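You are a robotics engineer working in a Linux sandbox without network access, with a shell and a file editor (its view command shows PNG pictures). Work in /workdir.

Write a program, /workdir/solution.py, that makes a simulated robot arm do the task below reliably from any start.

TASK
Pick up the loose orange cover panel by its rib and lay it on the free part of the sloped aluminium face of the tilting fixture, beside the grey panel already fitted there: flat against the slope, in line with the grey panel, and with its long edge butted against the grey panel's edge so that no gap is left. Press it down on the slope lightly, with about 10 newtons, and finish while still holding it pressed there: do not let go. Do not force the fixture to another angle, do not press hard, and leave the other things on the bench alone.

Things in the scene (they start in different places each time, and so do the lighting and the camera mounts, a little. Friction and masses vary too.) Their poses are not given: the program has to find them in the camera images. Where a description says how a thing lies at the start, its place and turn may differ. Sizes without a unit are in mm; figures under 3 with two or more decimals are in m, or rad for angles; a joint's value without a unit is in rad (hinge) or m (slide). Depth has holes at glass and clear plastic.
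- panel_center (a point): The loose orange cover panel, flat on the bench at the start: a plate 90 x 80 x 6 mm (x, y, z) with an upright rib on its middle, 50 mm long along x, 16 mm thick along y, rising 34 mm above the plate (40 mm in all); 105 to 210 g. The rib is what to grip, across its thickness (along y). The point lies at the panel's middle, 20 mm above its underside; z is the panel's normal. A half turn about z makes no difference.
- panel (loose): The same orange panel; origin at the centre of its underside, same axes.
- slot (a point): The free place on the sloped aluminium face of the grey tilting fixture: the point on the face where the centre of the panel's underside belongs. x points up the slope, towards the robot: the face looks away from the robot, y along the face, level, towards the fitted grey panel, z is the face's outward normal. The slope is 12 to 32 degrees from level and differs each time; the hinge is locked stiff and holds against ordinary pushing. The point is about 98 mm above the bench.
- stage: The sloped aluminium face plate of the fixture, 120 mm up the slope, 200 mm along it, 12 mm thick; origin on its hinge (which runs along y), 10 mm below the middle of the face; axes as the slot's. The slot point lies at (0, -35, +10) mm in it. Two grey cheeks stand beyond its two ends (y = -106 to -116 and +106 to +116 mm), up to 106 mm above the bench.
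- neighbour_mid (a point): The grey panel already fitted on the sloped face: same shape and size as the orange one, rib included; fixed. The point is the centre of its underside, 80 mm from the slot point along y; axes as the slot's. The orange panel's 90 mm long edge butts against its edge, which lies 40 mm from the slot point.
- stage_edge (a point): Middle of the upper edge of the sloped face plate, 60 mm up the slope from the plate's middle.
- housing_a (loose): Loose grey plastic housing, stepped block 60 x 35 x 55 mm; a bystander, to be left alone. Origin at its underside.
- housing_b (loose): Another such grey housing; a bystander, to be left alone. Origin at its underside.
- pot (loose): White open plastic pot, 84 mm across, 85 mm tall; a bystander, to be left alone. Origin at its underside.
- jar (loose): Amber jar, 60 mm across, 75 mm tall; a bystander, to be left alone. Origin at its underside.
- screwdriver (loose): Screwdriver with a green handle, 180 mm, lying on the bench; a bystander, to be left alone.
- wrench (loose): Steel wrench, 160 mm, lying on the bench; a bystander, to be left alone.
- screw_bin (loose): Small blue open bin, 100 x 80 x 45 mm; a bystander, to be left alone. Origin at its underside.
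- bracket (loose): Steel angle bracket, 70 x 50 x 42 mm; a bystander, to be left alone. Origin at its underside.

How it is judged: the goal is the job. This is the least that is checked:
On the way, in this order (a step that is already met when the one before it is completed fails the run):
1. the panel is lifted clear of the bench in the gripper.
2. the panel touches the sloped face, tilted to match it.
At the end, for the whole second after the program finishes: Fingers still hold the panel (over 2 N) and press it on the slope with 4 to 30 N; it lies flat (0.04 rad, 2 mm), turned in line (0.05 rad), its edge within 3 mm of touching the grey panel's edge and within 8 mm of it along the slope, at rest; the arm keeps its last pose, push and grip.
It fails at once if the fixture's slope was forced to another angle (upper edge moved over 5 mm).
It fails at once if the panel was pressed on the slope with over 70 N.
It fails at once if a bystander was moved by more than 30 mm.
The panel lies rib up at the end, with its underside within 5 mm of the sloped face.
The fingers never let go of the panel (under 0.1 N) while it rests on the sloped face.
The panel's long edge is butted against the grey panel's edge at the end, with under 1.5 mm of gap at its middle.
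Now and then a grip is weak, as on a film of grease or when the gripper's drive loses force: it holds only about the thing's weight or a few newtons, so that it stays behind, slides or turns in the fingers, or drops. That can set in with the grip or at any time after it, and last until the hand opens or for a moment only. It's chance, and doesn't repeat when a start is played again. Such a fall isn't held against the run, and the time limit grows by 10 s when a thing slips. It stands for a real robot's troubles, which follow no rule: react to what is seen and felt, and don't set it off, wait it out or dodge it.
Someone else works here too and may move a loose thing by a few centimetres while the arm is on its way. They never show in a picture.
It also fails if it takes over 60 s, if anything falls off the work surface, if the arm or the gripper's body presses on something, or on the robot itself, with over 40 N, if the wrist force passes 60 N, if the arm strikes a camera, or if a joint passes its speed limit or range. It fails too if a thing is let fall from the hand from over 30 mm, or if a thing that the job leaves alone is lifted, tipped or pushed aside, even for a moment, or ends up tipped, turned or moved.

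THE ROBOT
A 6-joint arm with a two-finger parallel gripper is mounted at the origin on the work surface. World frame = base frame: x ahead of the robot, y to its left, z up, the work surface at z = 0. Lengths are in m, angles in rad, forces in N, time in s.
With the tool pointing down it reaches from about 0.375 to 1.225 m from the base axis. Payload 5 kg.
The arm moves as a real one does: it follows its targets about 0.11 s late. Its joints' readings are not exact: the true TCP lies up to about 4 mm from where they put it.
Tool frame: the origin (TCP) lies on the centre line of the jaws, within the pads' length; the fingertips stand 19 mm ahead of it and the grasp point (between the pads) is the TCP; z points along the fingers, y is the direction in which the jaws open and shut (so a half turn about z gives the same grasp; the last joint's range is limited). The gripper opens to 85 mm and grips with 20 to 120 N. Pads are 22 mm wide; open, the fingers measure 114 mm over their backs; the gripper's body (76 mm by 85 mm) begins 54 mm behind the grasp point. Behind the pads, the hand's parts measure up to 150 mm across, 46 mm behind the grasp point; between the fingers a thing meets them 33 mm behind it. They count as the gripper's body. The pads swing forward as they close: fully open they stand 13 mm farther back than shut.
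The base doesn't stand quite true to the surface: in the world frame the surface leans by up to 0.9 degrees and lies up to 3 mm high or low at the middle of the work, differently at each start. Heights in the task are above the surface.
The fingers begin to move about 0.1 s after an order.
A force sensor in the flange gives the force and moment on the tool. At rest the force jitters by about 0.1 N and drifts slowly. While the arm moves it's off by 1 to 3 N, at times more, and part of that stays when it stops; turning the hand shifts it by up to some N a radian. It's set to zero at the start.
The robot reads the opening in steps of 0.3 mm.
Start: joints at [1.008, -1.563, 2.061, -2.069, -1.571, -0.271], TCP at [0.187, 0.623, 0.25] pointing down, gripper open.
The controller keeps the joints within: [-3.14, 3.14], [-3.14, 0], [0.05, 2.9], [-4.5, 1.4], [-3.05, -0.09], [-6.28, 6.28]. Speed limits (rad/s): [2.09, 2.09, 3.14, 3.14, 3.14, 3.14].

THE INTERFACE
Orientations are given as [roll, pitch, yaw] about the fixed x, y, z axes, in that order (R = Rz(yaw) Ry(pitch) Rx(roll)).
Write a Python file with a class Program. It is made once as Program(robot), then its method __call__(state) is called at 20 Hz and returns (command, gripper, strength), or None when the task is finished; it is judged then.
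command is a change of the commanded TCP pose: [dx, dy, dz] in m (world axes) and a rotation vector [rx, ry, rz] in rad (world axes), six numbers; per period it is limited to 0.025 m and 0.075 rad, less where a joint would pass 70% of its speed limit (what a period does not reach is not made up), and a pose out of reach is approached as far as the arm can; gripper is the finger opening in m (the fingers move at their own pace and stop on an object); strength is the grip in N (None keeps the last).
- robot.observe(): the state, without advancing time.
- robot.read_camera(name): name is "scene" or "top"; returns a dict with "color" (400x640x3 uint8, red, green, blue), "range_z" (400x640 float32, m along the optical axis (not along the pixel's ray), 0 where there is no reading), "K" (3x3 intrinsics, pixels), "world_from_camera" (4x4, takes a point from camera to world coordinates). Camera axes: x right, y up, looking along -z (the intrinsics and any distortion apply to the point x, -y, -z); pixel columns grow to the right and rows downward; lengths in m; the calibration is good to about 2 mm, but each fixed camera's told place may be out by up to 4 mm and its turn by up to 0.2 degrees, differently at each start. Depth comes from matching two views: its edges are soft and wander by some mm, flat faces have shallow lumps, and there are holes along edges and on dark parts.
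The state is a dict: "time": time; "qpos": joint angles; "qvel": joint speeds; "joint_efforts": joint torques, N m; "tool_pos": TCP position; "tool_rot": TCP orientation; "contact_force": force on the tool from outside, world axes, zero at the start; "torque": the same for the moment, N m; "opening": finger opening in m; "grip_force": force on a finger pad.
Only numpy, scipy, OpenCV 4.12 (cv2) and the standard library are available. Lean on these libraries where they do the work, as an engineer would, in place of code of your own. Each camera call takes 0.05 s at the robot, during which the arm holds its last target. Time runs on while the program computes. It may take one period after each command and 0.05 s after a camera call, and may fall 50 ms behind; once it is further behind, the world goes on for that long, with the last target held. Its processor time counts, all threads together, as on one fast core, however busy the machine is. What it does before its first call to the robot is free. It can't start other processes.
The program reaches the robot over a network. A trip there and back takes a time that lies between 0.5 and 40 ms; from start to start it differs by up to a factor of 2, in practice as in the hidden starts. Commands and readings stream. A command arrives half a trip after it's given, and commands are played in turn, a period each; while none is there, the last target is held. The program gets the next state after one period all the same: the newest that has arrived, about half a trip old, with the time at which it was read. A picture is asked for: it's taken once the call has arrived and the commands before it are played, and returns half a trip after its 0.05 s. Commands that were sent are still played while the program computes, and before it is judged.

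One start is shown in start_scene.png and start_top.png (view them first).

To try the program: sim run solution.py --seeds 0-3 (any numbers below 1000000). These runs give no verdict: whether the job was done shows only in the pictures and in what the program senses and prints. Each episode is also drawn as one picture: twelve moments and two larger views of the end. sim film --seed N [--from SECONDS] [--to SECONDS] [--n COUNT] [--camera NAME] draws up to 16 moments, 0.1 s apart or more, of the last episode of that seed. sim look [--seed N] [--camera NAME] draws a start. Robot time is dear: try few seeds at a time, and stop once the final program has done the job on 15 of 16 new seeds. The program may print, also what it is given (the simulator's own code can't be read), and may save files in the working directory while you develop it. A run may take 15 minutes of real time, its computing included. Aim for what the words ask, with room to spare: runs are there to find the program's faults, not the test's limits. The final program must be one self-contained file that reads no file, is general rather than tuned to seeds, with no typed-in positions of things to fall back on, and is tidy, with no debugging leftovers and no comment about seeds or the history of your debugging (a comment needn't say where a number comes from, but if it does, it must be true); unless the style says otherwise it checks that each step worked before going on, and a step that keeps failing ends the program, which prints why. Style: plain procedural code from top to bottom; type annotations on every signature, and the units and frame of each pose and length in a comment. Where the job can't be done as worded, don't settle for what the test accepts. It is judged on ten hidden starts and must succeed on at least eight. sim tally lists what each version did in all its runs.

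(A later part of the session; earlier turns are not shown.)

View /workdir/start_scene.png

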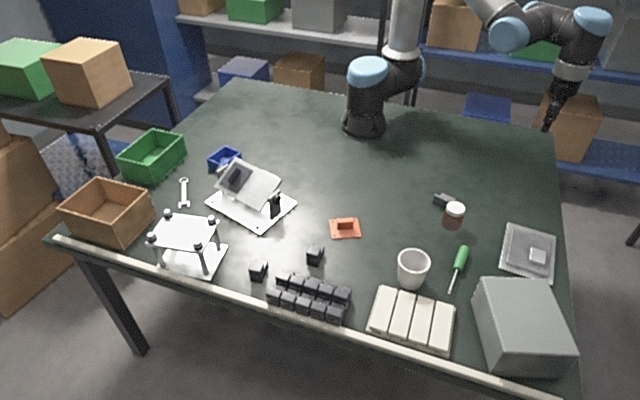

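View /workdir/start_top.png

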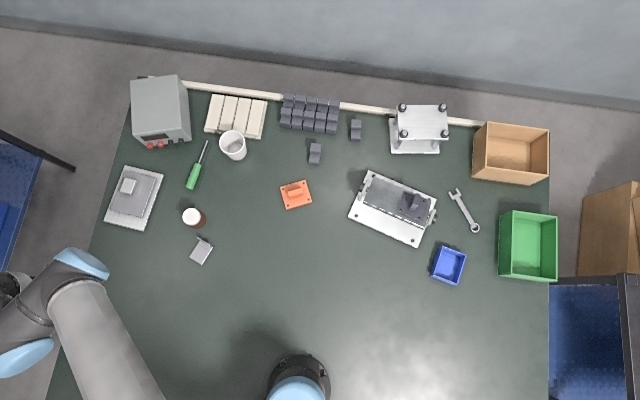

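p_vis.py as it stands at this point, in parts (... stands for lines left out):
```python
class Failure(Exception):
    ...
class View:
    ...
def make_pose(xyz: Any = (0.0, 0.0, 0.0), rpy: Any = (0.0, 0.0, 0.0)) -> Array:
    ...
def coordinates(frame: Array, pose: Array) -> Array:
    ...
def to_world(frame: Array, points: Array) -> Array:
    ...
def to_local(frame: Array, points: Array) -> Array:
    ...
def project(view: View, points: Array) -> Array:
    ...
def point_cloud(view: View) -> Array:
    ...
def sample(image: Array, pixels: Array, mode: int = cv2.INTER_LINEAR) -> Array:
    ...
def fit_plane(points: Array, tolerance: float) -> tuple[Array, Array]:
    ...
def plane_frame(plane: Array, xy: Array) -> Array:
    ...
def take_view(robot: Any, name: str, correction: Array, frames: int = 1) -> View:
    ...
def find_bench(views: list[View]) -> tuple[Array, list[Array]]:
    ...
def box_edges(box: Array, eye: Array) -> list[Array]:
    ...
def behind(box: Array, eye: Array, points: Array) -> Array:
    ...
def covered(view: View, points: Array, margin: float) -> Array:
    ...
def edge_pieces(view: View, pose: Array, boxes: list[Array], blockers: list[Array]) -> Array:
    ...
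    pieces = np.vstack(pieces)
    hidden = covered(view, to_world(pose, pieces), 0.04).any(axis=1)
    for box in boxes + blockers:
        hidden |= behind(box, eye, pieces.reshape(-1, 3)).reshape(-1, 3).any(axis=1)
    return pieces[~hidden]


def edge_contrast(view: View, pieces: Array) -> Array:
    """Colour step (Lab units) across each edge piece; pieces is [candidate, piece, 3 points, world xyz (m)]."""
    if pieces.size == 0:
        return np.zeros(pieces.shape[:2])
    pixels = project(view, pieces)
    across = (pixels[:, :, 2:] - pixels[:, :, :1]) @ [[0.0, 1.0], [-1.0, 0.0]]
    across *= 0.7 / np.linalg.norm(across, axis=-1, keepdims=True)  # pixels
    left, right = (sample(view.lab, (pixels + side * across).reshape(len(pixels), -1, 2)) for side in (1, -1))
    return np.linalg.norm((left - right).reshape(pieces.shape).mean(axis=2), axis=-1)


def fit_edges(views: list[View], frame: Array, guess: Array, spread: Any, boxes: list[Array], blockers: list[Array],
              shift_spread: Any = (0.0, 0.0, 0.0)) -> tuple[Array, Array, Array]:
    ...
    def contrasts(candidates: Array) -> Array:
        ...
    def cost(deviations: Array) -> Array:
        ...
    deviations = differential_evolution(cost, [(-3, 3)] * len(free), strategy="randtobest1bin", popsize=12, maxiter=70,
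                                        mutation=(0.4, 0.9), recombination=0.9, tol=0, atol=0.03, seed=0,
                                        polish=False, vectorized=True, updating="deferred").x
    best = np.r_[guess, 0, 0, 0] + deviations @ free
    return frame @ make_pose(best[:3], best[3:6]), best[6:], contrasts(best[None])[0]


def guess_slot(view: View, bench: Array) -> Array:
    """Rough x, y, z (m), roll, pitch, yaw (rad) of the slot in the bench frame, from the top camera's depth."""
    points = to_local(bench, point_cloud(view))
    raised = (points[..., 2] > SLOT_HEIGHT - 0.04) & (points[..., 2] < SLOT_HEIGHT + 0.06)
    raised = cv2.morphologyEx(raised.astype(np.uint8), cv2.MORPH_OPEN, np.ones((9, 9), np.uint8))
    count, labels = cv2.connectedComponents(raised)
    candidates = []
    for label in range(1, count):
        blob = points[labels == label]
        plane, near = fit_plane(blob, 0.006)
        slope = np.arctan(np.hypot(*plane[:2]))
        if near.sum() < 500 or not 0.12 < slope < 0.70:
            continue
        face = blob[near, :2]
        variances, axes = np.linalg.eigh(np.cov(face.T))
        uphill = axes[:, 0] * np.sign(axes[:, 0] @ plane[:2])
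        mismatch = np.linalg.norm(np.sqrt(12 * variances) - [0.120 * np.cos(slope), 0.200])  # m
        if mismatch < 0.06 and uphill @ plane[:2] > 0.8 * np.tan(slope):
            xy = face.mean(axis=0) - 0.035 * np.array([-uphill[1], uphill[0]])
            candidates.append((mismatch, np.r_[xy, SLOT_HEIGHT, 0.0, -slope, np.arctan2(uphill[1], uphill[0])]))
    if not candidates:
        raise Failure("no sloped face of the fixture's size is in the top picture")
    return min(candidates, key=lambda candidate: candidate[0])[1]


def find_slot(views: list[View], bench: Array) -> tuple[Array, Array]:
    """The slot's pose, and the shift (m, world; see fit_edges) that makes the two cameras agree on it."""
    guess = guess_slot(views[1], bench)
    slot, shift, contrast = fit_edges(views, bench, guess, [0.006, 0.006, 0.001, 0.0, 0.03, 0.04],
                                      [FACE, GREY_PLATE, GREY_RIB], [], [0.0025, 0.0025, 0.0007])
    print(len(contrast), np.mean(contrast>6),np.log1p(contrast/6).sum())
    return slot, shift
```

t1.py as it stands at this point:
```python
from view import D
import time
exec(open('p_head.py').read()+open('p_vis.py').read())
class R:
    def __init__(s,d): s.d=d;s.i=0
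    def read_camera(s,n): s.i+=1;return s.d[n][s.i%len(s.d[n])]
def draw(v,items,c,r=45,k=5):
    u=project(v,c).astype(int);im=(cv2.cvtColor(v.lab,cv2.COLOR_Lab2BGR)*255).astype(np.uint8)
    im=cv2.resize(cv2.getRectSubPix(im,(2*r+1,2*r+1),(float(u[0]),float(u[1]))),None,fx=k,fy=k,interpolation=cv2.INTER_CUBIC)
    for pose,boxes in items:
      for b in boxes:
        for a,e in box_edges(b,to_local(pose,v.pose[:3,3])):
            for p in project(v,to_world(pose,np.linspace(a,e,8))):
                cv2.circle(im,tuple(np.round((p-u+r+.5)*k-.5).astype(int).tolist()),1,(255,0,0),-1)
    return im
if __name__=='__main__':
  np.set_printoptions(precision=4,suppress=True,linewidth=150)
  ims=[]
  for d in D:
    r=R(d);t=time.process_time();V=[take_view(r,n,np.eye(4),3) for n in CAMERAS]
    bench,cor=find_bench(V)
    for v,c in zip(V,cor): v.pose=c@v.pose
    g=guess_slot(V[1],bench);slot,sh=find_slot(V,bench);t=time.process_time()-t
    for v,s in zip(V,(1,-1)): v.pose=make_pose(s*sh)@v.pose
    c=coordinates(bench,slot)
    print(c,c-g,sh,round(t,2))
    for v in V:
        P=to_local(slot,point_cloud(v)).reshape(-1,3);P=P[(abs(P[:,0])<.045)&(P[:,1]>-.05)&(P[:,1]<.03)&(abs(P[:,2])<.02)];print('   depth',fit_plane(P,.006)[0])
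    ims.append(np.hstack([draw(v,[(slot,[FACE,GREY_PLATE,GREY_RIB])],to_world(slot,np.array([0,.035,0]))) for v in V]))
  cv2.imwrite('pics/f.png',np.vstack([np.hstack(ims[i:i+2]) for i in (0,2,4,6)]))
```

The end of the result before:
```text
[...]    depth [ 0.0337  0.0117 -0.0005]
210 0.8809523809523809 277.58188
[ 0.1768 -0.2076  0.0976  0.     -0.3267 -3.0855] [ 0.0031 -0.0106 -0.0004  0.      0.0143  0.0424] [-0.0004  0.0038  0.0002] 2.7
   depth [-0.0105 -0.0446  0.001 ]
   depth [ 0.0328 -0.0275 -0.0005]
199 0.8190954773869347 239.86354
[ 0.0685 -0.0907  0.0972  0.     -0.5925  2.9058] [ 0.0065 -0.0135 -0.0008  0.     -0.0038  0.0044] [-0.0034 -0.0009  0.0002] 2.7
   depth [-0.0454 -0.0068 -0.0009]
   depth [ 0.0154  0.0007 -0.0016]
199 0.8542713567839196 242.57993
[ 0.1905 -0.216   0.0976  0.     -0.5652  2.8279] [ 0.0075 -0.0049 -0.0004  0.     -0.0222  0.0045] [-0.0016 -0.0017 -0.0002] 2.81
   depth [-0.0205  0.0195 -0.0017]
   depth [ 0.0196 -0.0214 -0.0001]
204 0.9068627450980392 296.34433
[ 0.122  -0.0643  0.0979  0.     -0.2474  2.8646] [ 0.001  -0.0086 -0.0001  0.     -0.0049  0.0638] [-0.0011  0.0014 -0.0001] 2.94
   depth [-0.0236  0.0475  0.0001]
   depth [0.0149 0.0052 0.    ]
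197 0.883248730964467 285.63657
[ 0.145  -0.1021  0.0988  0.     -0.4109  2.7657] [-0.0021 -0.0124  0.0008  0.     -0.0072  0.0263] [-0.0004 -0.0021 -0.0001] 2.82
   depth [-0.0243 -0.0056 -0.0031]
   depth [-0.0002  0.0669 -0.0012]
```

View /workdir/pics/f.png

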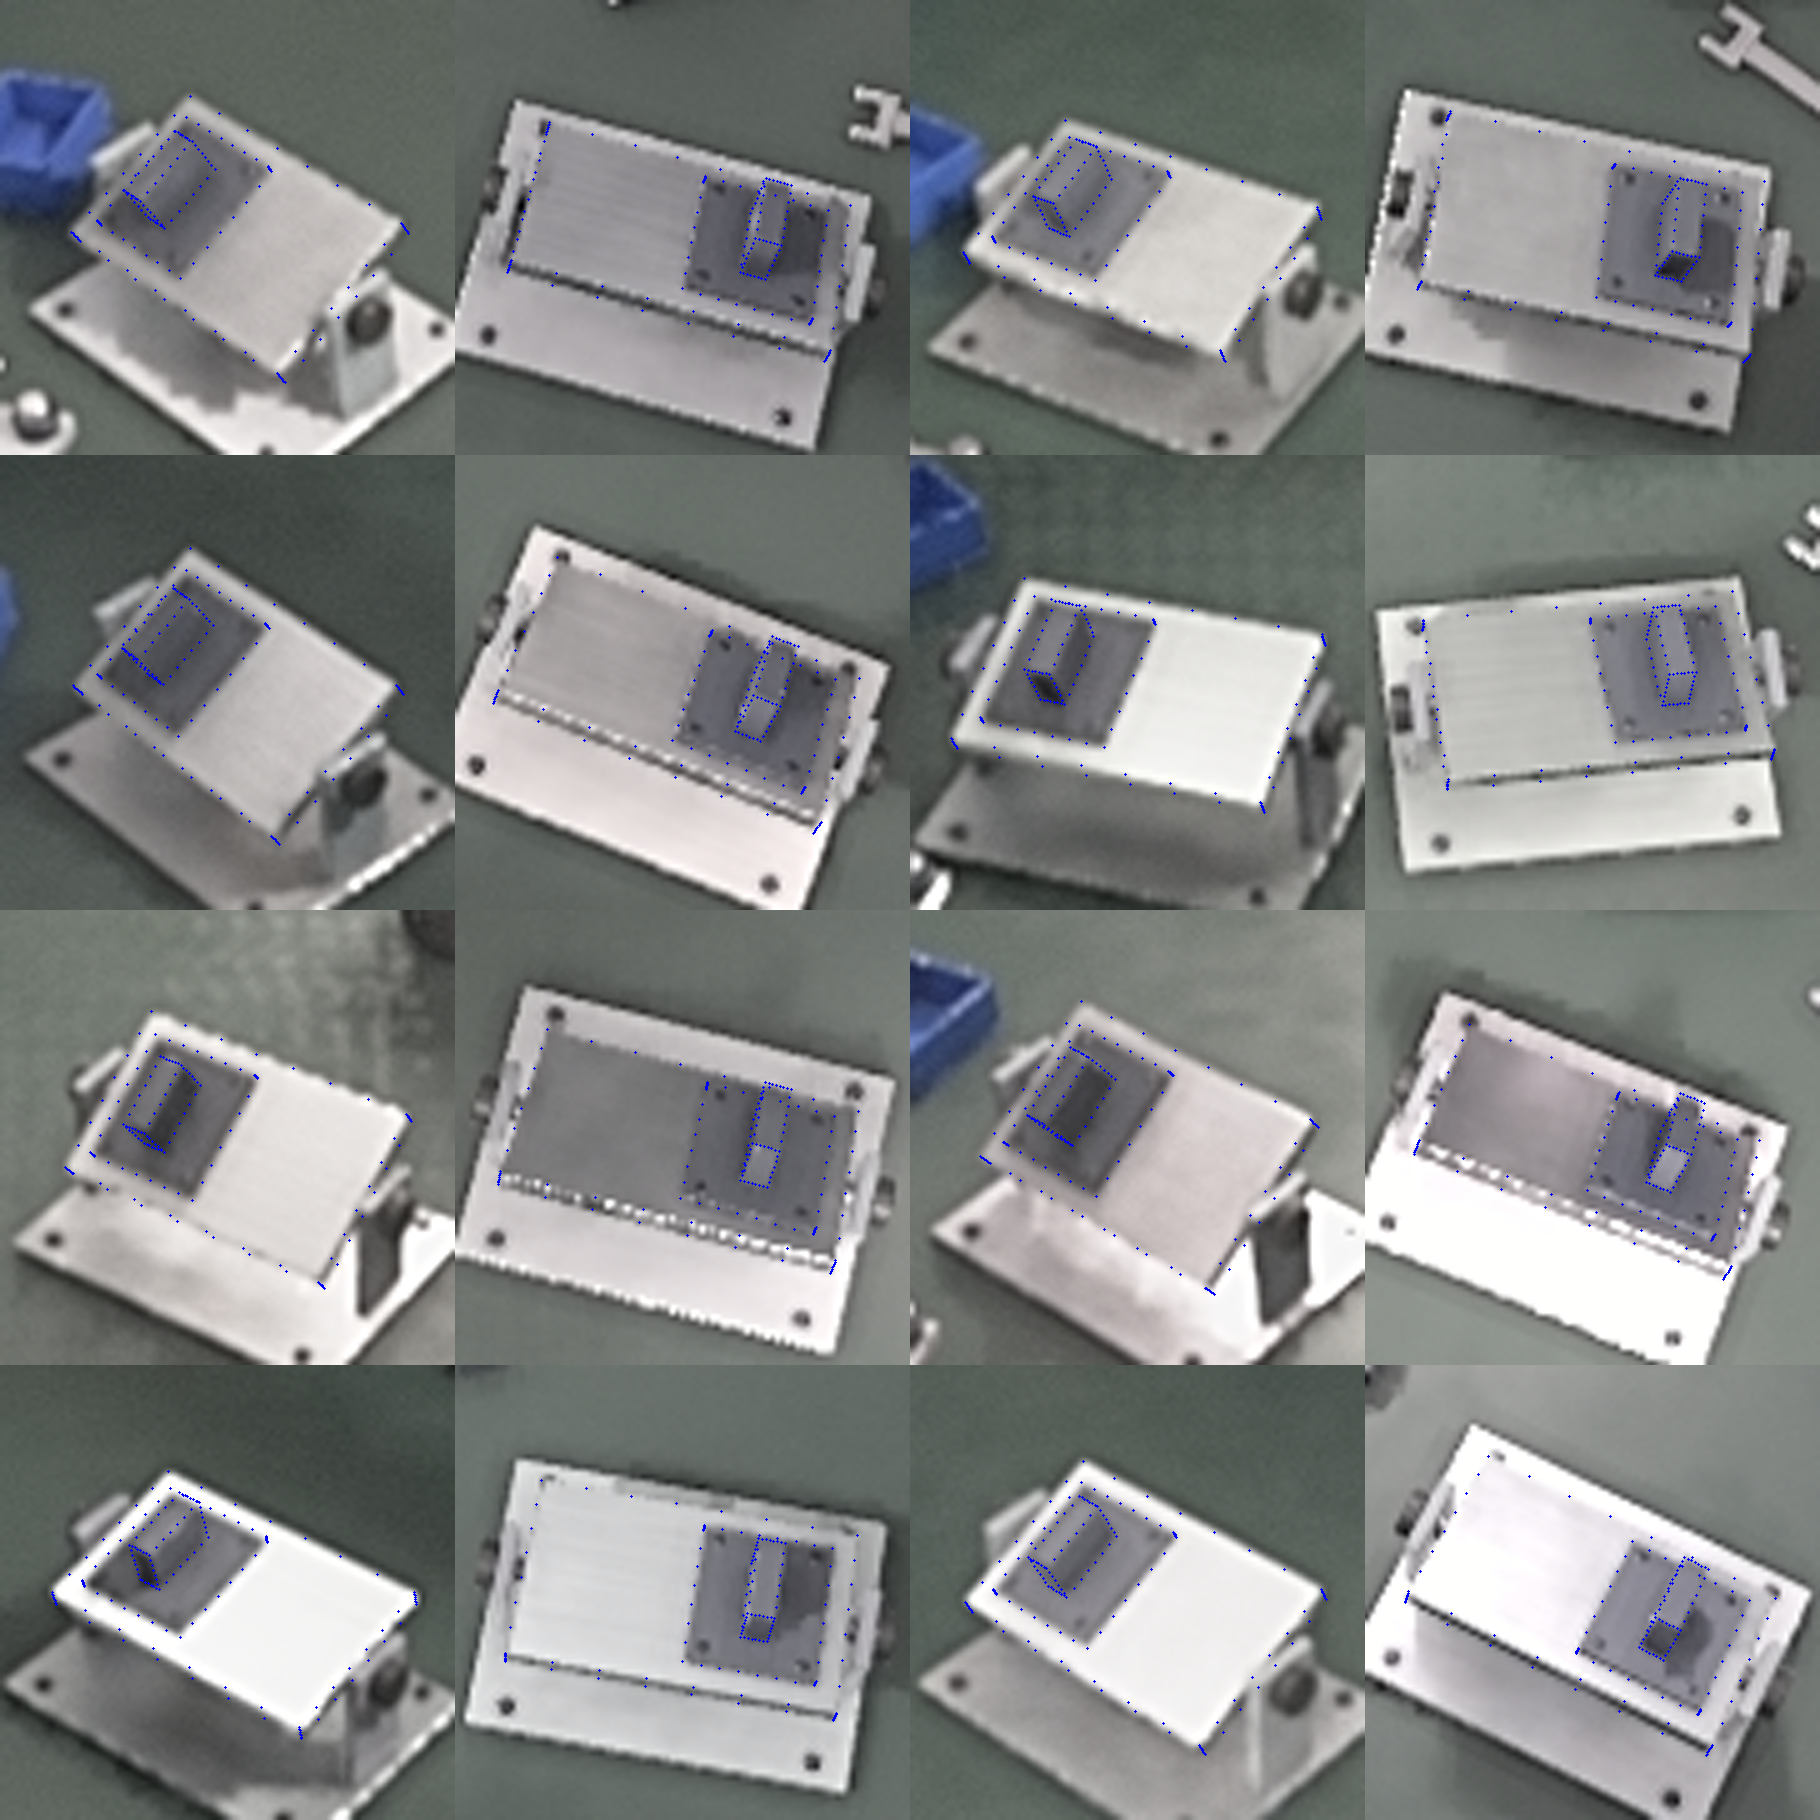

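```bash
cd /workdir; python3 - <<'E'
s=open('p_vis.py').read()
a=s.index('def edge_contrast(');b=s.index('def guess_slot(')
s=s[:a]+'''def edge_contrast(view: View, poses: Array, pieces: Array) -> Array:
    """Colour step (Lab units) across each edge piece (m, in the frame of the poses), one row per candidate pose."""
    if len(pieces) == 0:
        return np.zeros((len(poses), 0))
    cameras = view.K @ np.linalg.inv(view.pose)[:3] @ poses
    points = np.insert(pieces.transpose(2, 1, 0).reshape(3, -1), 3, 1.0, axis=0)
    image = (cameras.astype(np.float32) @ points.astype(np.float32)).reshape(len(poses), 3, 3, -1)
    cols, rows = image[:, 0] / image[:, 2], image[:, 1] / image[:, 2]  # pixels: [candidate, point, piece]
    d_col, d_row = cols[:, 2:] - cols[:, :1], rows[:, 2:] - rows[:, :1]
    across = 0.7 / np.sqrt(d_col ** 2 + d_row ** 2)  # the colours are read 0.7 pixels to either side
    left, right = (cv2.remap(view.lab, (cols - side * d_row).reshape(len(poses), -1),
                             (rows + side * d_col).reshape(len(poses), -1), cv2.INTER_LINEAR)
                   for side in (across, -across))
    step = (left - right).reshape(len(poses), 3, -1, 3).mean(axis=1)
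    return np.sqrt(np.einsum("ijk,ijk->ij", step, step))


def fit_edges(views: list[View], frame: Array, guess: Array, spread: Any, boxes: list[Array], blockers: list[Array],
              shift_spread: Any = (0.0, 0.0, 0.0)) -> tuple[Array, Array, Array]:
    """Find the pose at which a set of boxes lies best on the colour edges of both cameras' pictures.

    guess and spread are the expected x, y, z (m), roll, pitch, yaw (rad) in frame, and their standard deviations.
    The cameras may be moved too, the first by +shift and the second by -shift (m, world), by about shift_spread.
    Returns the pose, the shift and the strength of each visible edge piece (0: none, 1: clear, 2: stark).
    """
    scale = np.r_[spread, shift_spread]
    free = np.eye(9)[scale > 0] * scale
    pieces = [edge_pieces(view, frame @ make_pose(guess[:3], guess[3:]), boxes, blockers) for view in views]

    def strengths(candidates: Array) -> Array:
        local = np.tile(np.eye(4), (len(candidates), 1, 1))
        local[:, :3, :3] = Rotation.from_euler("xyz", candidates[:, 3:6]).as_matrix()
        local[:, :3, 3] = candidates[:, :3]
        contrasts = []
        for view, sign, visible in zip(views, (1, -1), pieces):
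            poses = frame @ local
            poses[:, :3, 3] -= sign * candidates[:, 6:]
            contrasts.append(edge_contrast(view, poses, visible))
        return np.log1p(np.hstack(contrasts) / 6.0)

    def cost(deviations: Array) -> Array:
        return 0.5 * np.sum(deviations ** 2, axis=0) - strengths(np.r_[guess, 0, 0, 0] + deviations.T @ free).sum(axis=1)

    deviations = differential_evolution(cost, [(-3, 3)] * len(free), strategy="randtobest1bin", popsize=15, maxiter=70,
                                        mutation=(0.4, 0.9), recombination=0.9, tol=0, atol=0.05, seed=0,
                                        polish=False, vectorized=True, updating="deferred").x
    best = np.r_[guess, 0, 0, 0] + deviations @ free
    return frame @ make_pose(best[:3], best[3:6]), best[6:], strengths(best[None])[0]


'''+s[b:]
s=s.replace("face = blob[near, :2]","face = blob[:, :2]")
a=s.index('    slot, shift, contrast')
s=s[:a]+'''    slot, shift, strength = fit_edges(views, bench, guess, [0.006, 0.006, 0.001, 0.0, 0.025, 0.04],
                                      [FACE, GREY_PLATE, GREY_RIB], [], [0.0025, 0.0025, 0.0007])
    dbg('slot', len(strength), strength.mean(), strength.sum())
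    if len(strength) < 100 or strength.mean() < 0.9:
        raise Failure("the fixture's edges do not match the pictures")
    return slot, shift


def orange_evidence(view: View, points: Array) -> Array:
    """For a 2-D grid of world points (m): 1 where it looks orange, -1 where not, 0 where the camera cannot tell."""
    pixels = project(view, points)
    light, a, b = np.moveaxis(sample(view.lab, pixels), -1, 0)
    chroma = np.minimum(a, 2.5 * b) - np.maximum(b - 1.3 * a, 0.0)  # the panel's hue has a and b about equal
    needed = np.interp(light, [75, 92], [11.0, 3.0])  # glare washes the colour out
    evidence = np.clip(2 * (chroma / needed - 1), -1, 1) * np.interp(light, [85, 100], [1.0, 0.4])
    unseen = covered(view, points, 0.07) | (sample(view.depth, pixels, cv2.INTER_NEAREST) == 0)
    return np.where(unseen, 0.0, evidence).astype(np.float32)


def plate_template(yaw: float, cell: float) -> Array:
    """Weights on a grid of the given cell size (m) for the plate turned by yaw (rad): + on it, - on a rim around it."""
    x, y = (np.indices((51, 51)) - 25) * cell
    outside = np.maximum(np.abs(x * np.cos(yaw) + y * np.sin(yaw)) - PLATE[1, 0],
                         np.abs(y * np.cos(yaw) - x * np.sin(yaw)) - PLATE[1, 1])
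    plate, rim = outside < 0, (outside >= 0) & (outside < 0.015)
    return (0.5 * plate / plate.sum() - 0.5 * rim / rim.sum()).astype(np.float32)


def guess_panel(views: list[View], support: Array, reach: float) -> tuple[float, Array]:
    """Best match (up to 1) for the orange plate lying on the xy plane of support, within reach (m) of its origin.

    Returns the match and the rough x, y, z (m), roll, pitch, yaw (rad) in the support frame.
    """
    cell = 0.003  # m
    axis = np.arange(-reach - 0.08, reach + 0.08, cell)
    grid = to_world(support, np.dstack([*np.meshgrid(axis, axis, indexing="ij"), np.full((len(axis),) * 2, 0.006)]))
    evidence = np.mean([orange_evidence(view, grid) for view in views], axis=0)
    yaws = np.arange(0.0, np.pi, np.pi / 36)
    templates = [plate_template(yaw, cell) for yaw in yaws]
    match = cv2.matchTemplate(evidence, np.mean(templates, axis=0), cv2.TM_CCORR)
    i, j = np.maximum(np.array(np.unravel_index(match.argmax(), match.shape)) - 6, 0)
    matches = np.array([cv2.matchTemplate(evidence[i:i + 63, j:j + 63], shape, cv2.TM_CCORR) for shape in templates])
    k, di, dj = np.unravel_index(matches.argmax(), matches.shape)
    return float(matches.max()), np.array([axis[i + di + 25], axis[j + dj + 25], 0.0, 0.0, 0.0, yaws[k]])


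def find_panel(views: list[View], support: Array, reach: float, spread: Any) -> Optional[Array]:
    """Pose of the panel lying on support (see guess_panel and fit_edges), or None if it is not seen there."""
    match, guess = guess_panel(views, support, reach)
    dbg('panel match', match, guess)
    if match < 0.2:
        return None
    fits = [fit_edges(views, support, guess + [0, 0, 0, 0, 0, turn], spread, [PLATE, RIB], [])
            for turn in (0.0, np.pi / 2)]  # the plate is nearly square
    dbg('panel fits', [(len(f[2]), f[2].mean()) for f in fits])
    pose, _, strength = max(fits, key=lambda fit: fit[2].sum() / max(len(fit[2]), 1))
    return pose if len(strength) >= 15 else None
'''
open('p_vis.py','w').write(s)
E
cat > t2.py <<'E'
from t1 import *
import t1
t1.dbg=print
np.set_printoptions(precision=4,suppress=True,linewidth=150)
ims=[];im2=[]
for d in D:
    r=R(d);t=time.process_time();V=[take_view(r,n,np.eye(4),3) for n in CAMERAS]
    bench,cor=find_bench(V)
    for v,c in zip(V,cor): v.pose=c@v.pose
    g=guess_slot(V[1],bench);slot,sh=find_slot(V,bench);t=time.process_time()-t
    for v,s in zip(V,(1,-1)): v.pose=make_pose(s*sh)@v.pose
    c=coordinates(bench,slot);print(c,c-g,sh,round(t,2));t=time.process_time()
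    p=find_panel(V,bench,.6,[.003,.003,0,0,0,.05]);print('  ',coordinates(bench,p),time.process_time()-t)
    print('  scene only',coordinates(bench,find_panel([V[0],V[0]],bench,.6,[.003,.003,0,0,0,.05])))
    ims.append(np.hstack([draw(v,[(p,[PLATE,RIB])],p[:3,3],25,7) for v in V]))
    im2.append(np.hstack([(orange_evidence(v,to_world(bench,np.dstack([*np.mgrid[-.6:.6:.004,-.7:.7:.004],np.full((300,350),.006)])))+1)*127 for v in V]))
cv2.imwrite('pics/f.png',np.vstack([np.hstack(ims[i:i+2]) for i in (0,2,4,6)]))
cv2.imwrite('pics/g.png',np.vstack([np.hstack(im2[i:i+2]) for i in (0,2,4,6)]))
E
OMP_NUM_THREADS=1 python3 t2.py
```

View /workdir/pics/f.png

View /workdir/pics/g.png

```text
slot 208 1.2253314 254.86894
[ 0.2013 -0.2177  0.0985  0.     -0.4207  2.7669] [0.0044 0.004  0.0005 0.     0.0024 0.0115] [ 0.0035 -0.0023  0.0001] 1.04
panel match 0.7856290936470032 [0.058  0.013  0.     0.     0.     0.8727]
panel fits [(77, np.float32(1.318425)), (75, np.float32(0.8783243))]
   [0.0566 0.0118 0.     0.     0.     0.8269] 0.35475184699999995
panel match 0.736621081829071 [0.058  0.01   0.     0.     0.     0.8727]
panel fits [(74, np.float32(1.4030753)), (70, np.float32(1.0160059))]
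  scene only [ 0.0534  0.0101 -0.      0.      0.      0.8328]
slot 210 1.1827424 248.37589
[ 0.1615 -0.2684  0.0981  0.     -0.2609  3.0073] [ 0.0048  0.0034  0.0001  0.     -0.0201  0.0055] [-0.0012 -0.0002  0.0001] 0.75
panel match 0.75614333152771 [0.088  0.136  0.     0.     0.     1.2217]
panel fits [(76, np.float32(1.2549492)), (77, np.float32(0.8118367))]
   [ 0.0899  0.1346 -0.      0.      0.      1.2167] 0.2902078699999997
panel match 0.6663569808006287 [0.088  0.136  0.     0.     0.     1.2217]
panel fits [(72, np.float32(1.4025165)), (74, np.float32(0.8508021))]
  scene only [0.085 0.136 0.    0.    0.    1.217]
slot 198 1.2031233 238.21843
[ 0.1794 -0.1515  0.0977  0.     -0.4943  2.7235] [ 0.0082  0.0039 -0.0003  0.      0.0118  0.0013] [ 0.0007 -0.0009  0.0001] 0.67
panel match 0.8415664434432983 [0.1    0.196  0.     0.     0.     2.7925]
panel fits [(77, np.float32(1.3067791)), (76, np.float32(0.8119356))]
   [0.0989 0.1957 0.     0.     0.     2.8022] 0.3040310150000005
panel match 0.7918329238891602 [0.1    0.196  0.     0.     0.     2.7925]
panel fits [(74, np.float32(1.3614016)), (72, np.float32(0.8979859))]
  scene only [0.0962 0.1959 0.     0.     0.     2.8085]
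slot 210 1.3216393 277.54425
[ 0.1769 -0.2076  0.0977  0.     -0.3253 -3.0846] [ 0.0044  0.0016 -0.0003  0.      0.0157  0.0214] [-0.0004  0.0038  0.0001] 0.65
panel match 0.8338397741317749 [0.127  0.082  0.     0.     0.     2.5307]
panel fits [(78, np.float32(1.3639895)), (77, np.float32(0.8083657))]
   [0.1251 0.0815 0.     0.     0.     2.5543] 0.28666967399999965
panel match 0.7806974649429321 [0.127  0.082  0.     0.     0.     2.5307]
panel fits [(76, np.float32(1.3600212)), (74, np.float32(0.90607846))]
  scene only [0.1238 0.0822 0.     0.     0.     2.5493]
slot 198 1.2093385 239.44904
[ 0.0684 -0.0906  0.0972  0.     -0.5894  2.9064] [ 0.0119  0.0006 -0.0008  0.     -0.0007  0.0031] [-0.0034 -0.0009  0.0001] 0.64
panel match 0.6332207918167114 [0.145  0.187  0.     0.     0.     0.6981]
panel fits [(78, np.float32(1.1784374)), (79, np.float32(0.73233706))]
   [0.1464 0.1883 0.     0.     0.     0.6302] 0.3179138669999997
panel match 0.4179155230522156 [0.145  0.187  0.     0.     0.     0.6981]
panel fits [(76, np.float32(1.0327845)), (78, np.float32(0.6921374))]
  scene only [0.1482 0.1874 0.     0.     0.     0.6477]
slot 199 1.2162776 242.03925
[ 0.1902 -0.2162  0.0974  0.     -0.5635  2.8278] [ 0.013   0.0035 -0.0006  0.     -0.0205 -0.0322] [-0.0013 -0.0016  0.    ] 0.58
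panel match 0.6992634534835815 [0.139  0.118  0.     0.     0.     0.1745]
panel fits [(79, np.float32(1.195534)), (73, np.float32(0.70181715))]
   [0.1408 0.1169 0.     0.     0.     0.1655] 0.28588103699999934
panel match 0.5033040642738342 [0.139  0.118  0.     0.     0.     0.1745]
panel fits [(78, np.float32(1.1576078)), (66, np.float32(0.6482296))]
  scene only [0.1359 0.1156 0.     0.     0.     0.1697]
slot 202 1.4518185 293.26733
[ 0.1219 -0.0644  0.0978  0.     -0.2492  2.8638] [ 0.0046 -0.0013 -0.0002  0.     -0.0067  0.015 ] [-0.001   0.0014 -0.0001] 0.77
panel match 0.8512646555900574 [0.193  0.13   0.     0.     0.     2.1817]
panel fits [(80, np.float32(1.423671)), (78, np.float32(0.8102999))]
   [0.1923 0.1285 0.     0.     0.     2.1994] 0.29427178099999907
panel match 0.8333698511123657 [0.196  0.13   0.     0.     0.     2.1817]
panel fits [(80, np.float32(1.4858516)), (76, np.float32(0.8552475))]
  scene only [0.1909 0.129  0.     0.     0.     2.2019]
slot 202 1.4493831 292.7754
[ 0.1449 -0.1021  0.0987  0.     -0.4093  2.7686] [ 0.0037 -0.0031  0.0007  0.     -0.0056  0.0087] [-0.0003 -0.0021 -0.0001] 0.68
panel match 0.7979996204376221 [0.211  0.196  0.     0.     0.     0.3491]
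panel fits [(75, np.float32(1.2116764)), (76, np.float32(0.73854035))]
   [0.2115 0.1958 0.     0.     0.     0.3456] 0.31384495300000026
panel match 0.7563754320144653 [0.208  0.193  0.     0.     0.     0.3491]
panel fits [(72, np.float32(1.2645831)), (76, np.float32(0.8234167))]
  scene only [ 0.208   0.1935 -0.      0.      0.      0.3332]
[ WARN:0@12.544] global loadsave.cpp:1063 imwrite_ Unsupported depth image for selected encoder is fallbacked to CV_8U.
```

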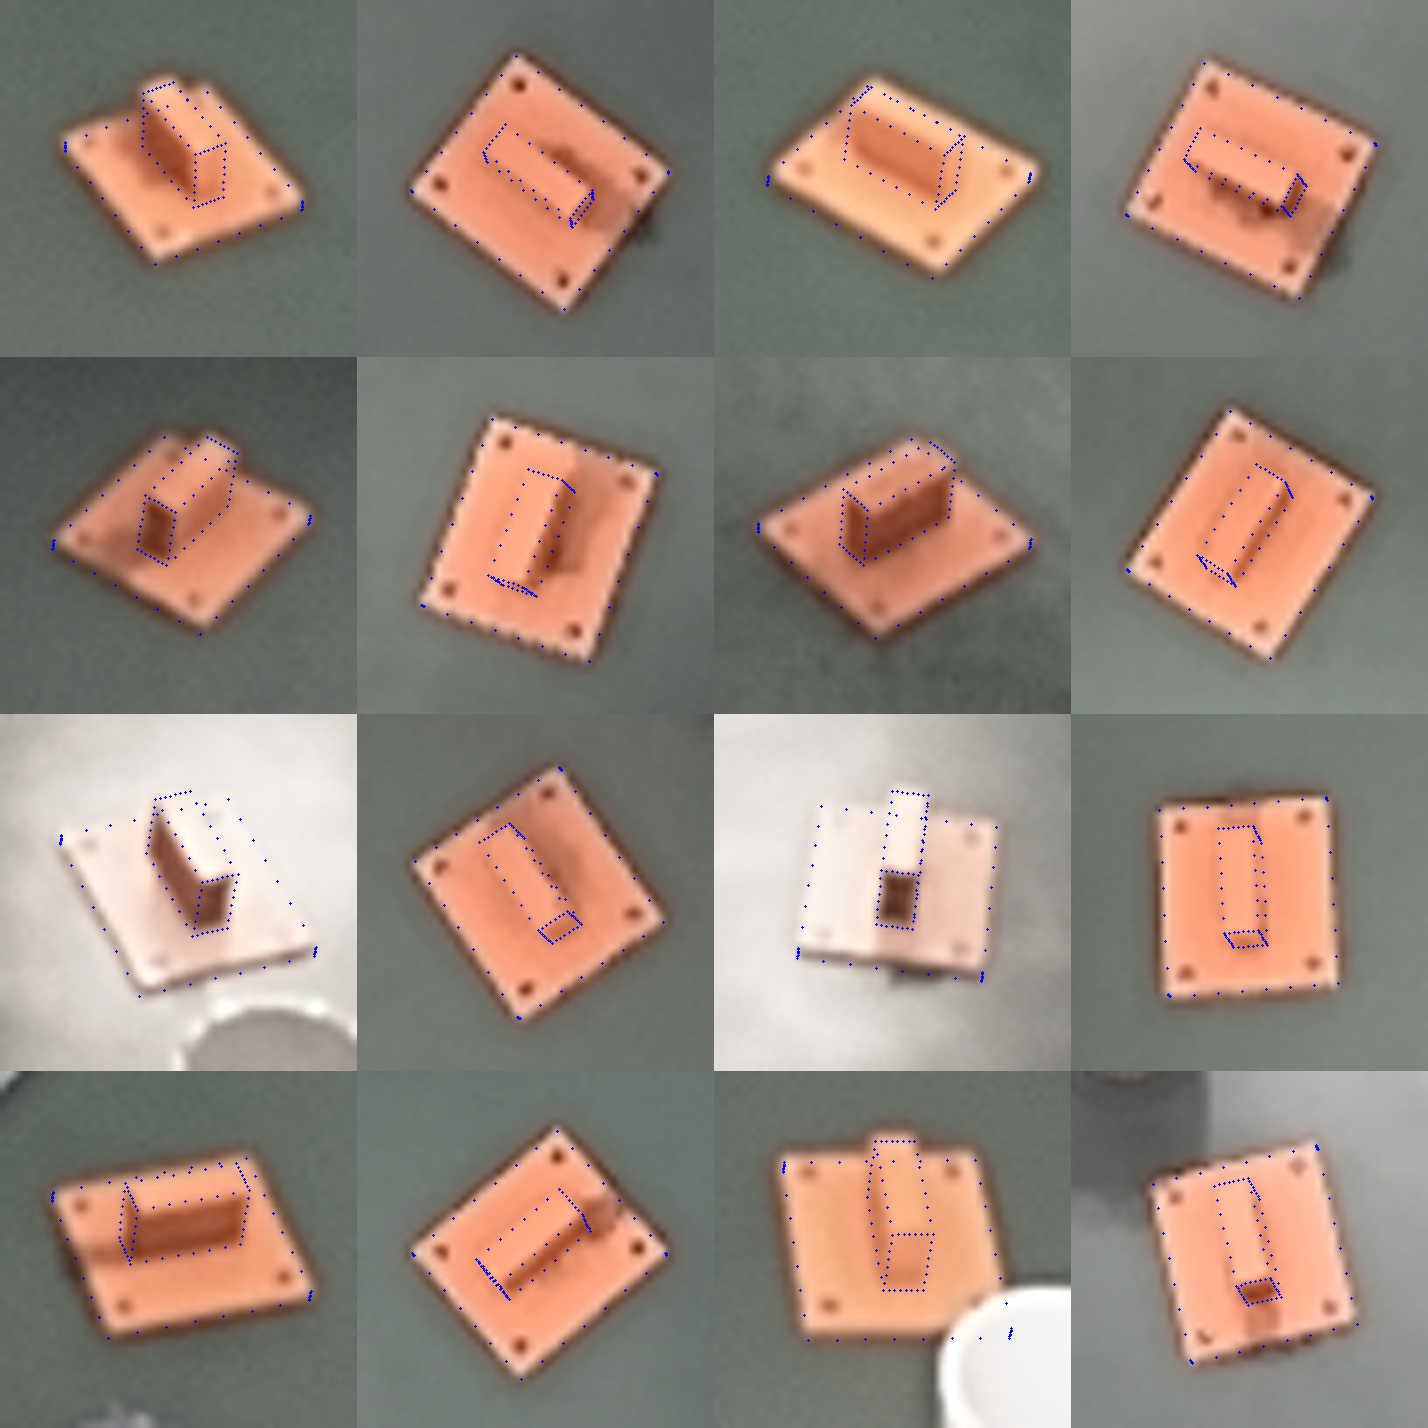

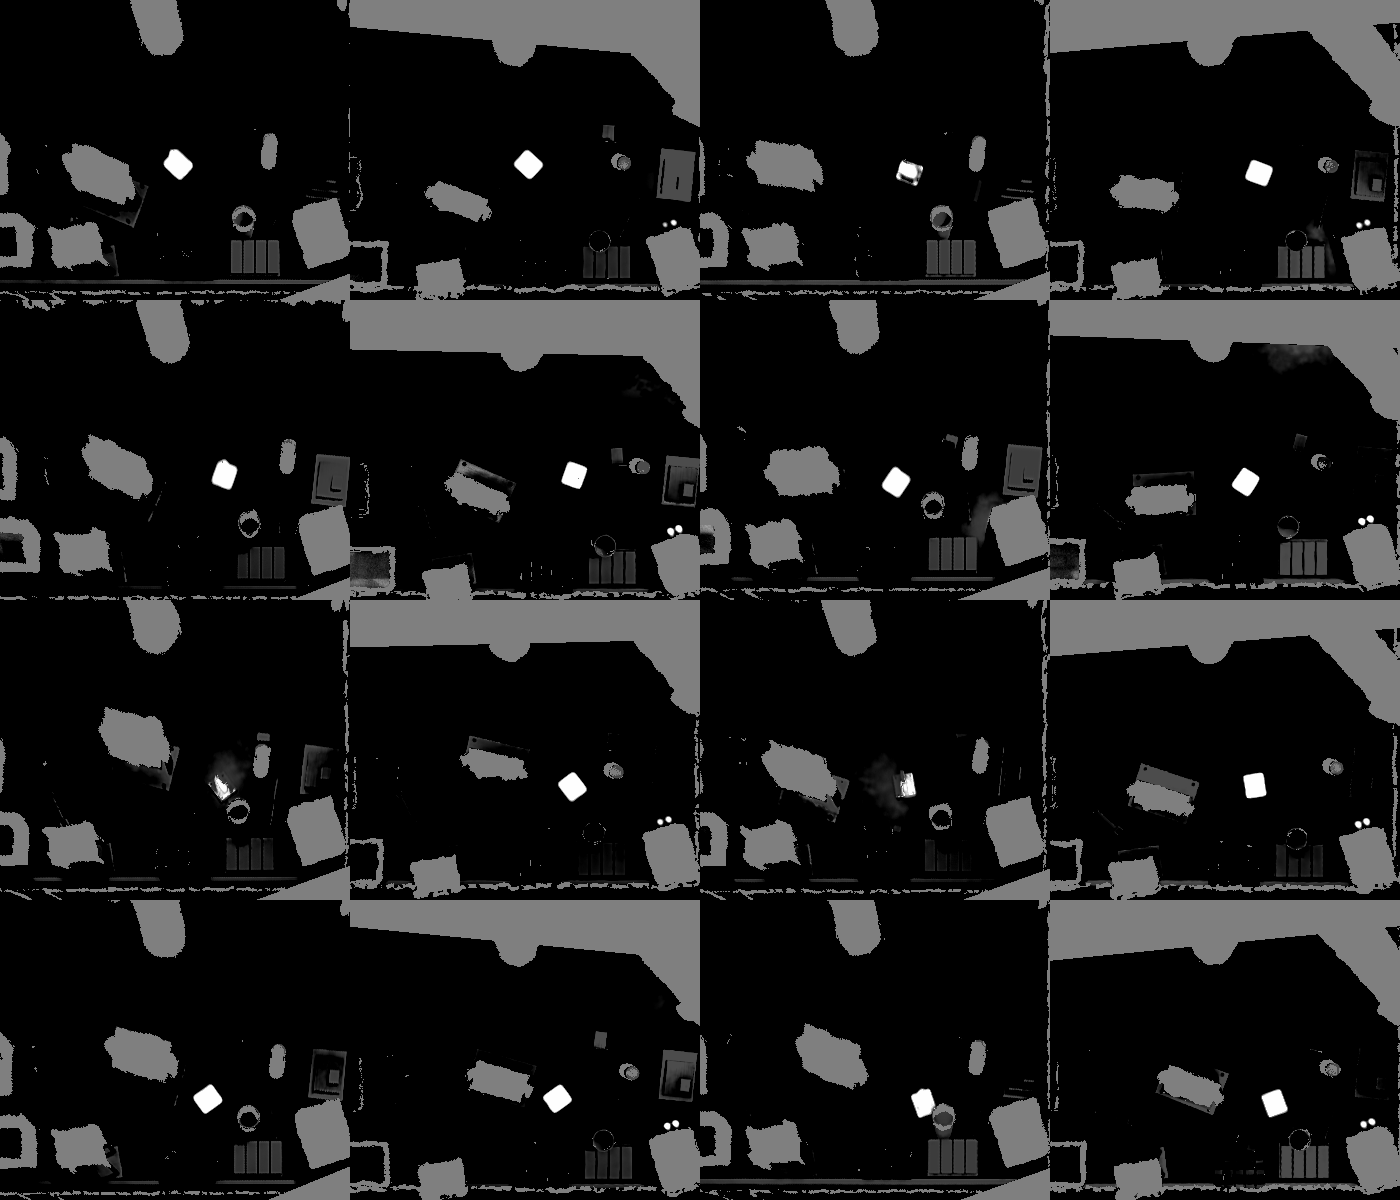

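```bash
cd /workdir; sed -i 's/b - 1.3 \* a/b - 1.7 * a/' p_vis.py; cat > p_probe.py <<'E'

import pickle,time
np.set_printoptions(precision=4,suppress=True,linewidth=170)
dbg=print
class C: pass
def tool(c): return make_pose(c.state['tool_pos'],c.state['tool_rot'])
def step(c,goal):
    d=np.r_[goal[:3,3]-c.target[:3,3],Rotation.from_matrix(goal[:3,:3]@c.target[:3,:3].T).as_rotvec()]
    c.target=goal.copy()
    yield d,c.opening,c.grip
    c.log.append((c.tag,c.target.copy(),c.state))
def wait(c,t):
    for _ in range(round(t*20)): yield from step(c,c.target)
def move(c,goal,v=.3):
    s0=c.target.copy();d=goal[:3,3]-s0[:3,3];w=Rotation.from_matrix(goal[:3,:3]@s0[:3,:3].T).as_rotvec()
    n=int(20*max(1.57*np.linalg.norm(d)/v,1.57*np.linalg.norm(w)/1.2,np.sqrt(5*np.linalg.norm(d)/1.)))+2
    for s in .5-.5*np.cos(np.pi*np.arange(1,n+1)/n):
        p=make_pose(s0[:3,3]+s*d);p[:3,:3]=Rotation.from_rotvec(s*w).as_matrix()@s0[:3,:3]
        yield from step(c,p)
def look(c,tag,n=1):
    V=[take_view(c.robot,nm,k,n) for nm,k in zip(CAMERAS,c.cor)]
    c.pics[tag]=([vars(v) for v in V],tool(c));return V
def job(c):
    c.cor=[np.eye(4)]*2;V=look(c,'0',2);bench,cor=find_bench(V)
    for v,k in zip(V,cor): v.pose=k@v.pose
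    slot,sh=find_slot(V,bench);c.cor=[make_pose(s*sh)@k for s,k in zip((1,-1),cor)]
    print('slot',coordinates(bench,slot),sh)
    V=look(c,'1');p=find_panel(V,bench,.6,[.003,.003,0,0,0,.05])
    if p[:3,0]@slot[:3,0]<0: p=p@make_pose(rpy=(0,0,np.pi))
    G=make_pose((0,0,.03),(np.pi,0,0))
    if (p@G)[:3,0]@c.target[:3,0]<0: G=make_pose((0,0,.03),(np.pi,0,np.pi))
    c.opening=.05;c.tag='go'
    yield from move(c,p@make_pose((0,0,.12))@G,.4);yield from move(c,p@make_pose((0,0,.055))@G);yield from wait(c,.2)
    V=look(c,'hover');p2=find_panel(V,p,.1,[.003,.003,0,0,0,.05]);print('relook',coordinates(p,p2),c.state['time'])
    if p2[:3,0]@p[:3,0]<0: p2=p2@make_pose(rpy=(0,0,np.pi))
    p=p2;yield from move(c,p@make_pose((0,0,.055))@G);c.tag='down';yield from move(c,p@G,.08);yield from wait(c,.2)
    c.opening=0;c.tag='close';yield from wait(c,1.2);c.tag='lift'
    yield from move(c,p@make_pose((0,0,.04))@G);yield from wait(c,.3);look(c,'lift');c.tag='carry'
    yield from move(c,p@make_pose((0,0,.17))@G)
    yield from move(c,slot@make_pose((0,-.01,.07))@G)
    yield from move(c,slot@make_pose((0,-.01,.012))@G);c.tag='pre';yield from wait(c,.6);look(c,'pre')
    f0=c.state['contact_force'].copy();q=np.array([0,-.01,.012,0,0,0.]);F=lambda:(c.state['contact_force']-f0)@slot[:3,:3]
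    go=lambda:step(c,slot@make_pose(q[:3],q[3:])@G)
    c.tag='appr'
    while F()[2]<3 and q[2]>-.012: q[2]-=.0002;yield from go()
    c.tag='hold';yield from wait(c,.6)
    def reg(n,dq=np.zeros(6)):
        for _ in range(n):
            q[:]+=dq;q[2]+=np.clip((F()[2]-10)*6e-6,-.0001,.0003);yield from go()
    c.tag='reg';yield from reg(30);look(c,'touch')
    for ax in (4,3):
        c.tag=f'rot{ax}';e=np.eye(6)[ax]*.001
        yield from reg(30,e);yield from reg(60,-e);yield from reg(30,e)
    c.tag='slide'
    while F()[1]>-14 and q[1]<.008: yield from reg(1,np.eye(6)[1]*.0002)
    c.tag='end';yield from reg(20);look(c,'end')
    pickle.dump(dict(log=c.log,pics=c.pics,slot=slot,bench=bench,G=G,p=p),open(f'/workdir/data/p_{time.time():.3f}.pkl','wb'))
class Program:
    def __init__(s,robot):
        c=s.c=C();c.robot=robot;c.state=robot.observe();c.target=tool(c);c.opening=.085;c.grip=60;c.log=[];c.pics={};c.tag='';s.g=job(c)
    def __call__(s,st):
        s.c.state=st;return next(s.g,None)
E
cat p_head.py p_vis.py p_probe.py > probe.py; sim run probe.py --seeds 0-1; ls pics data
```

```text
seed 0: ran (38.82 s, 0.05 s of it while the program computed)
  peaks (forces smoothed over 0.04 s; joint_speed as a share of its limit): {'wrist_N': 13.4, 'joint_speed': 0.59}
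  printed:
    slot 198 1.2021304 238.02182
    slot [ 0.1778 -0.1516  0.0977  0.     -0.4946  2.7237] [ 0.0008 -0.0009  0.0001]
    panel match 0.8240204453468323 [0.097  0.196  0.     0.     0.     2.7925]
    panel fits [(77, np.float32(1.3130845)), (76, np.float32(0.8114027))]
    panel match 0.4534532427787781 [-0.003   0.      0.      0.      0.      0.0873]
    panel fits [(54, np.float32(1.3373998)), (50, np.float32(0.94035673))]
    relook [ 0.0003  0.0002 -0.      0.      0.      0.0322] 3.4583
seed 1: ran (33.67 s, 0.1 s of it while the program computed)
  peaks (forces smoothed over 0.04 s; joint_speed as a share of its limit): {'wrist_N': 24.67, 'joint_speed': 0.5}
  printed:
    slot 210 1.3225571 277.737
    slot [ 0.1769 -0.2064  0.0975  0.     -0.3247 -3.0843] [-0.0004  0.0038  0.0001]
    panel match 0.8106436729431152 [0.127  0.082  0.     0.     0.     2.5307]
    panel fits [(78, np.float32(1.3657382)), (77, np.float32(0.8166837))]
    panel match 0.4420672059059143 [-0.003  -0.003   0.      0.      0.      0.0873]
    panel fits [(42, np.float32(1.4396228)), (43, np.float32(1.0436556))]
    relook [-0.0001 -0.0004 -0.      0.      0.      0.0445] 3.8583
seed 0 drawn, picture: /workdir/pics/film_10_0.png
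seed 1 drawn, picture: /workdir/pics/film_10_1.png
2 run
data:
g_1799214919.394.pkl
g_1799214920.127.pkl
g_1799214920.129.pkl
g_1799214920.602.pkl
g_1799214938.648.pkl
g_1799214938.821.pkl
g_1799214939.145.pkl
g_1799214939.196.pkl
p_1799215466.023.pkl
p_1799215483.381.pkl

pics:
all_scene.png
all_top.png
f.png
film_10_0.png
film_10_1.png
g.png
z.png
z2.png
z3.png
```

View /workdir/pics/film_10_0.png

```bash
cd /workdir; cat > t3.py <<'E'
from t1 import *
import pickle,glob
np.set_printoptions(precision=3,suppress=True,linewidth=190)
ims=[]
for fn in sorted(glob.glob('data/p_*')):
    d=pickle.load(open(fn,'rb'));slot=d['slot'];Gi=np.linalg.inv(d['G']);R_=slot[:3,:3]
    pre=[s for t,_,s in d['log'] if t=='pre'][-1];last=None;k=0
    print(fn)
    for t,T,s in d['log']:
        k=k+1 if t==last else 0;last=t
        ev={'go':20,'down':8,'close':2,'lift':4,'carry':10,'pre':3,'appr':8,'hold':2,'reg':4,'rot4':6,'rot3':6,'slide':4,'end':5}[t]
        if k%ev: continue
        tp=make_pose(s['tool_pos'],s['tool_rot'])
        if t in('go','down','close','lift','carry'): print(t,round(s['time'],2),(s['tool_pos']-T[:3,3])*1e3,s['contact_force'],s['torque'],round(s['opening'],4),round(s['grip_force'],1))
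        else:
            c=coordinates(slot,T@Gi);m=coordinates(slot,tp@Gi)
            print(t,round(s['time'],2),(c*1e3).round(2),((m-c)*1e3).round(2),((s['contact_force']-pre['contact_force'])@R_).round(1),(s['torque']-pre['torque'])@R_)
    for cam in (0,1):
      row=[]
      for tag in('hover','lift','pre','touch','end'):
        V,tp=d['pics'][tag];v=View(**V[cam]);p=tp@Gi if tag!='hover' else d['p']
        row.append(draw(v,[(p,[PLATE])],p[:3,3],35,5))
      ims.append(np.hstack(row))
cv2.imwrite('pics/f.png',np.vstack(ims))
E
python3 t3.py
```

View /workdir/pics/f.png

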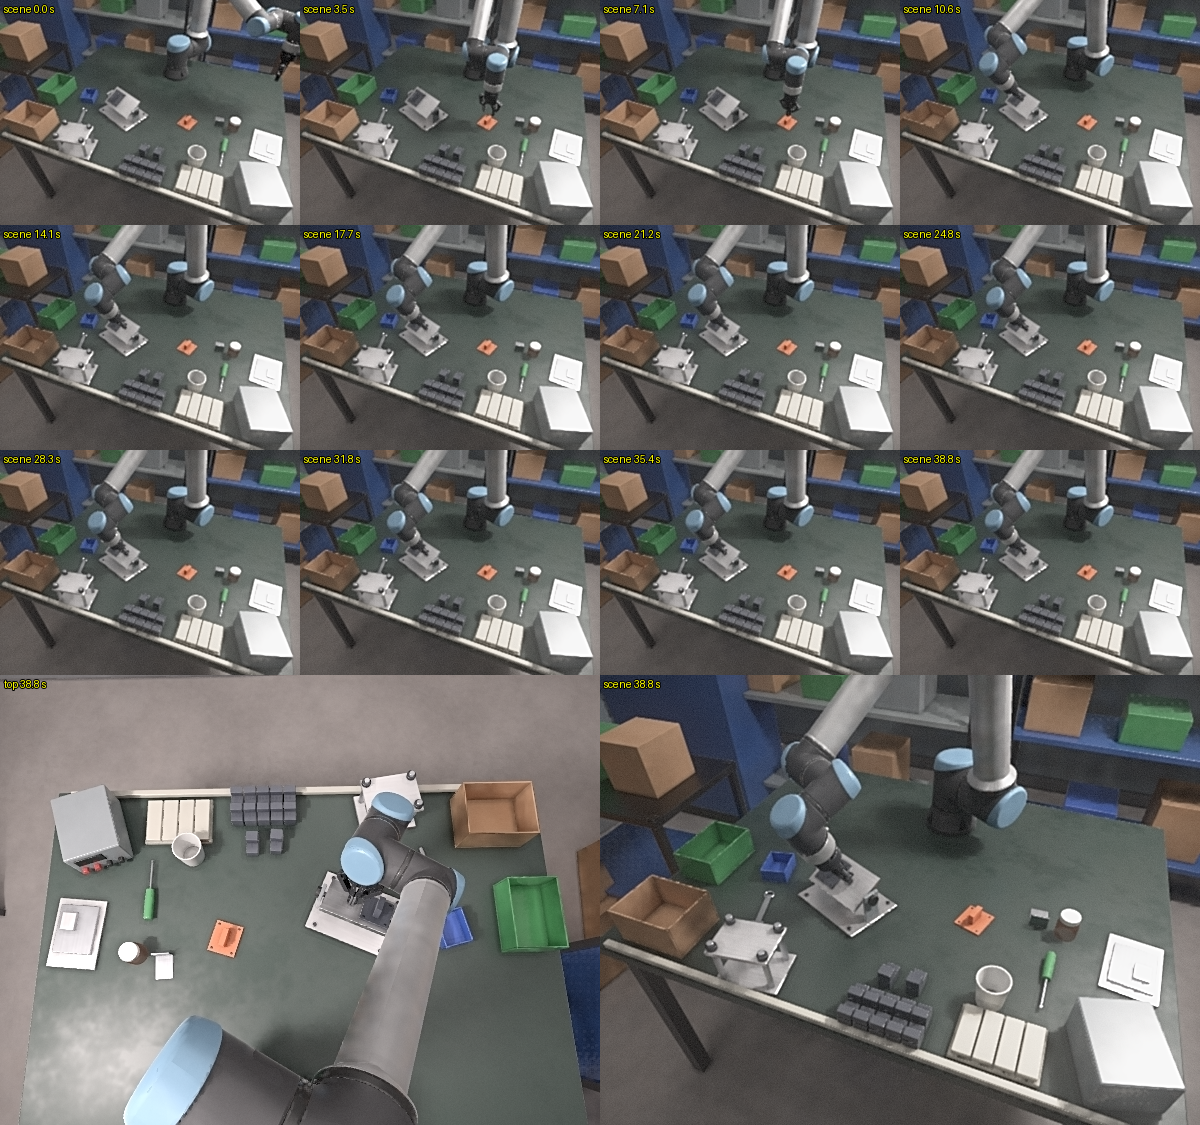

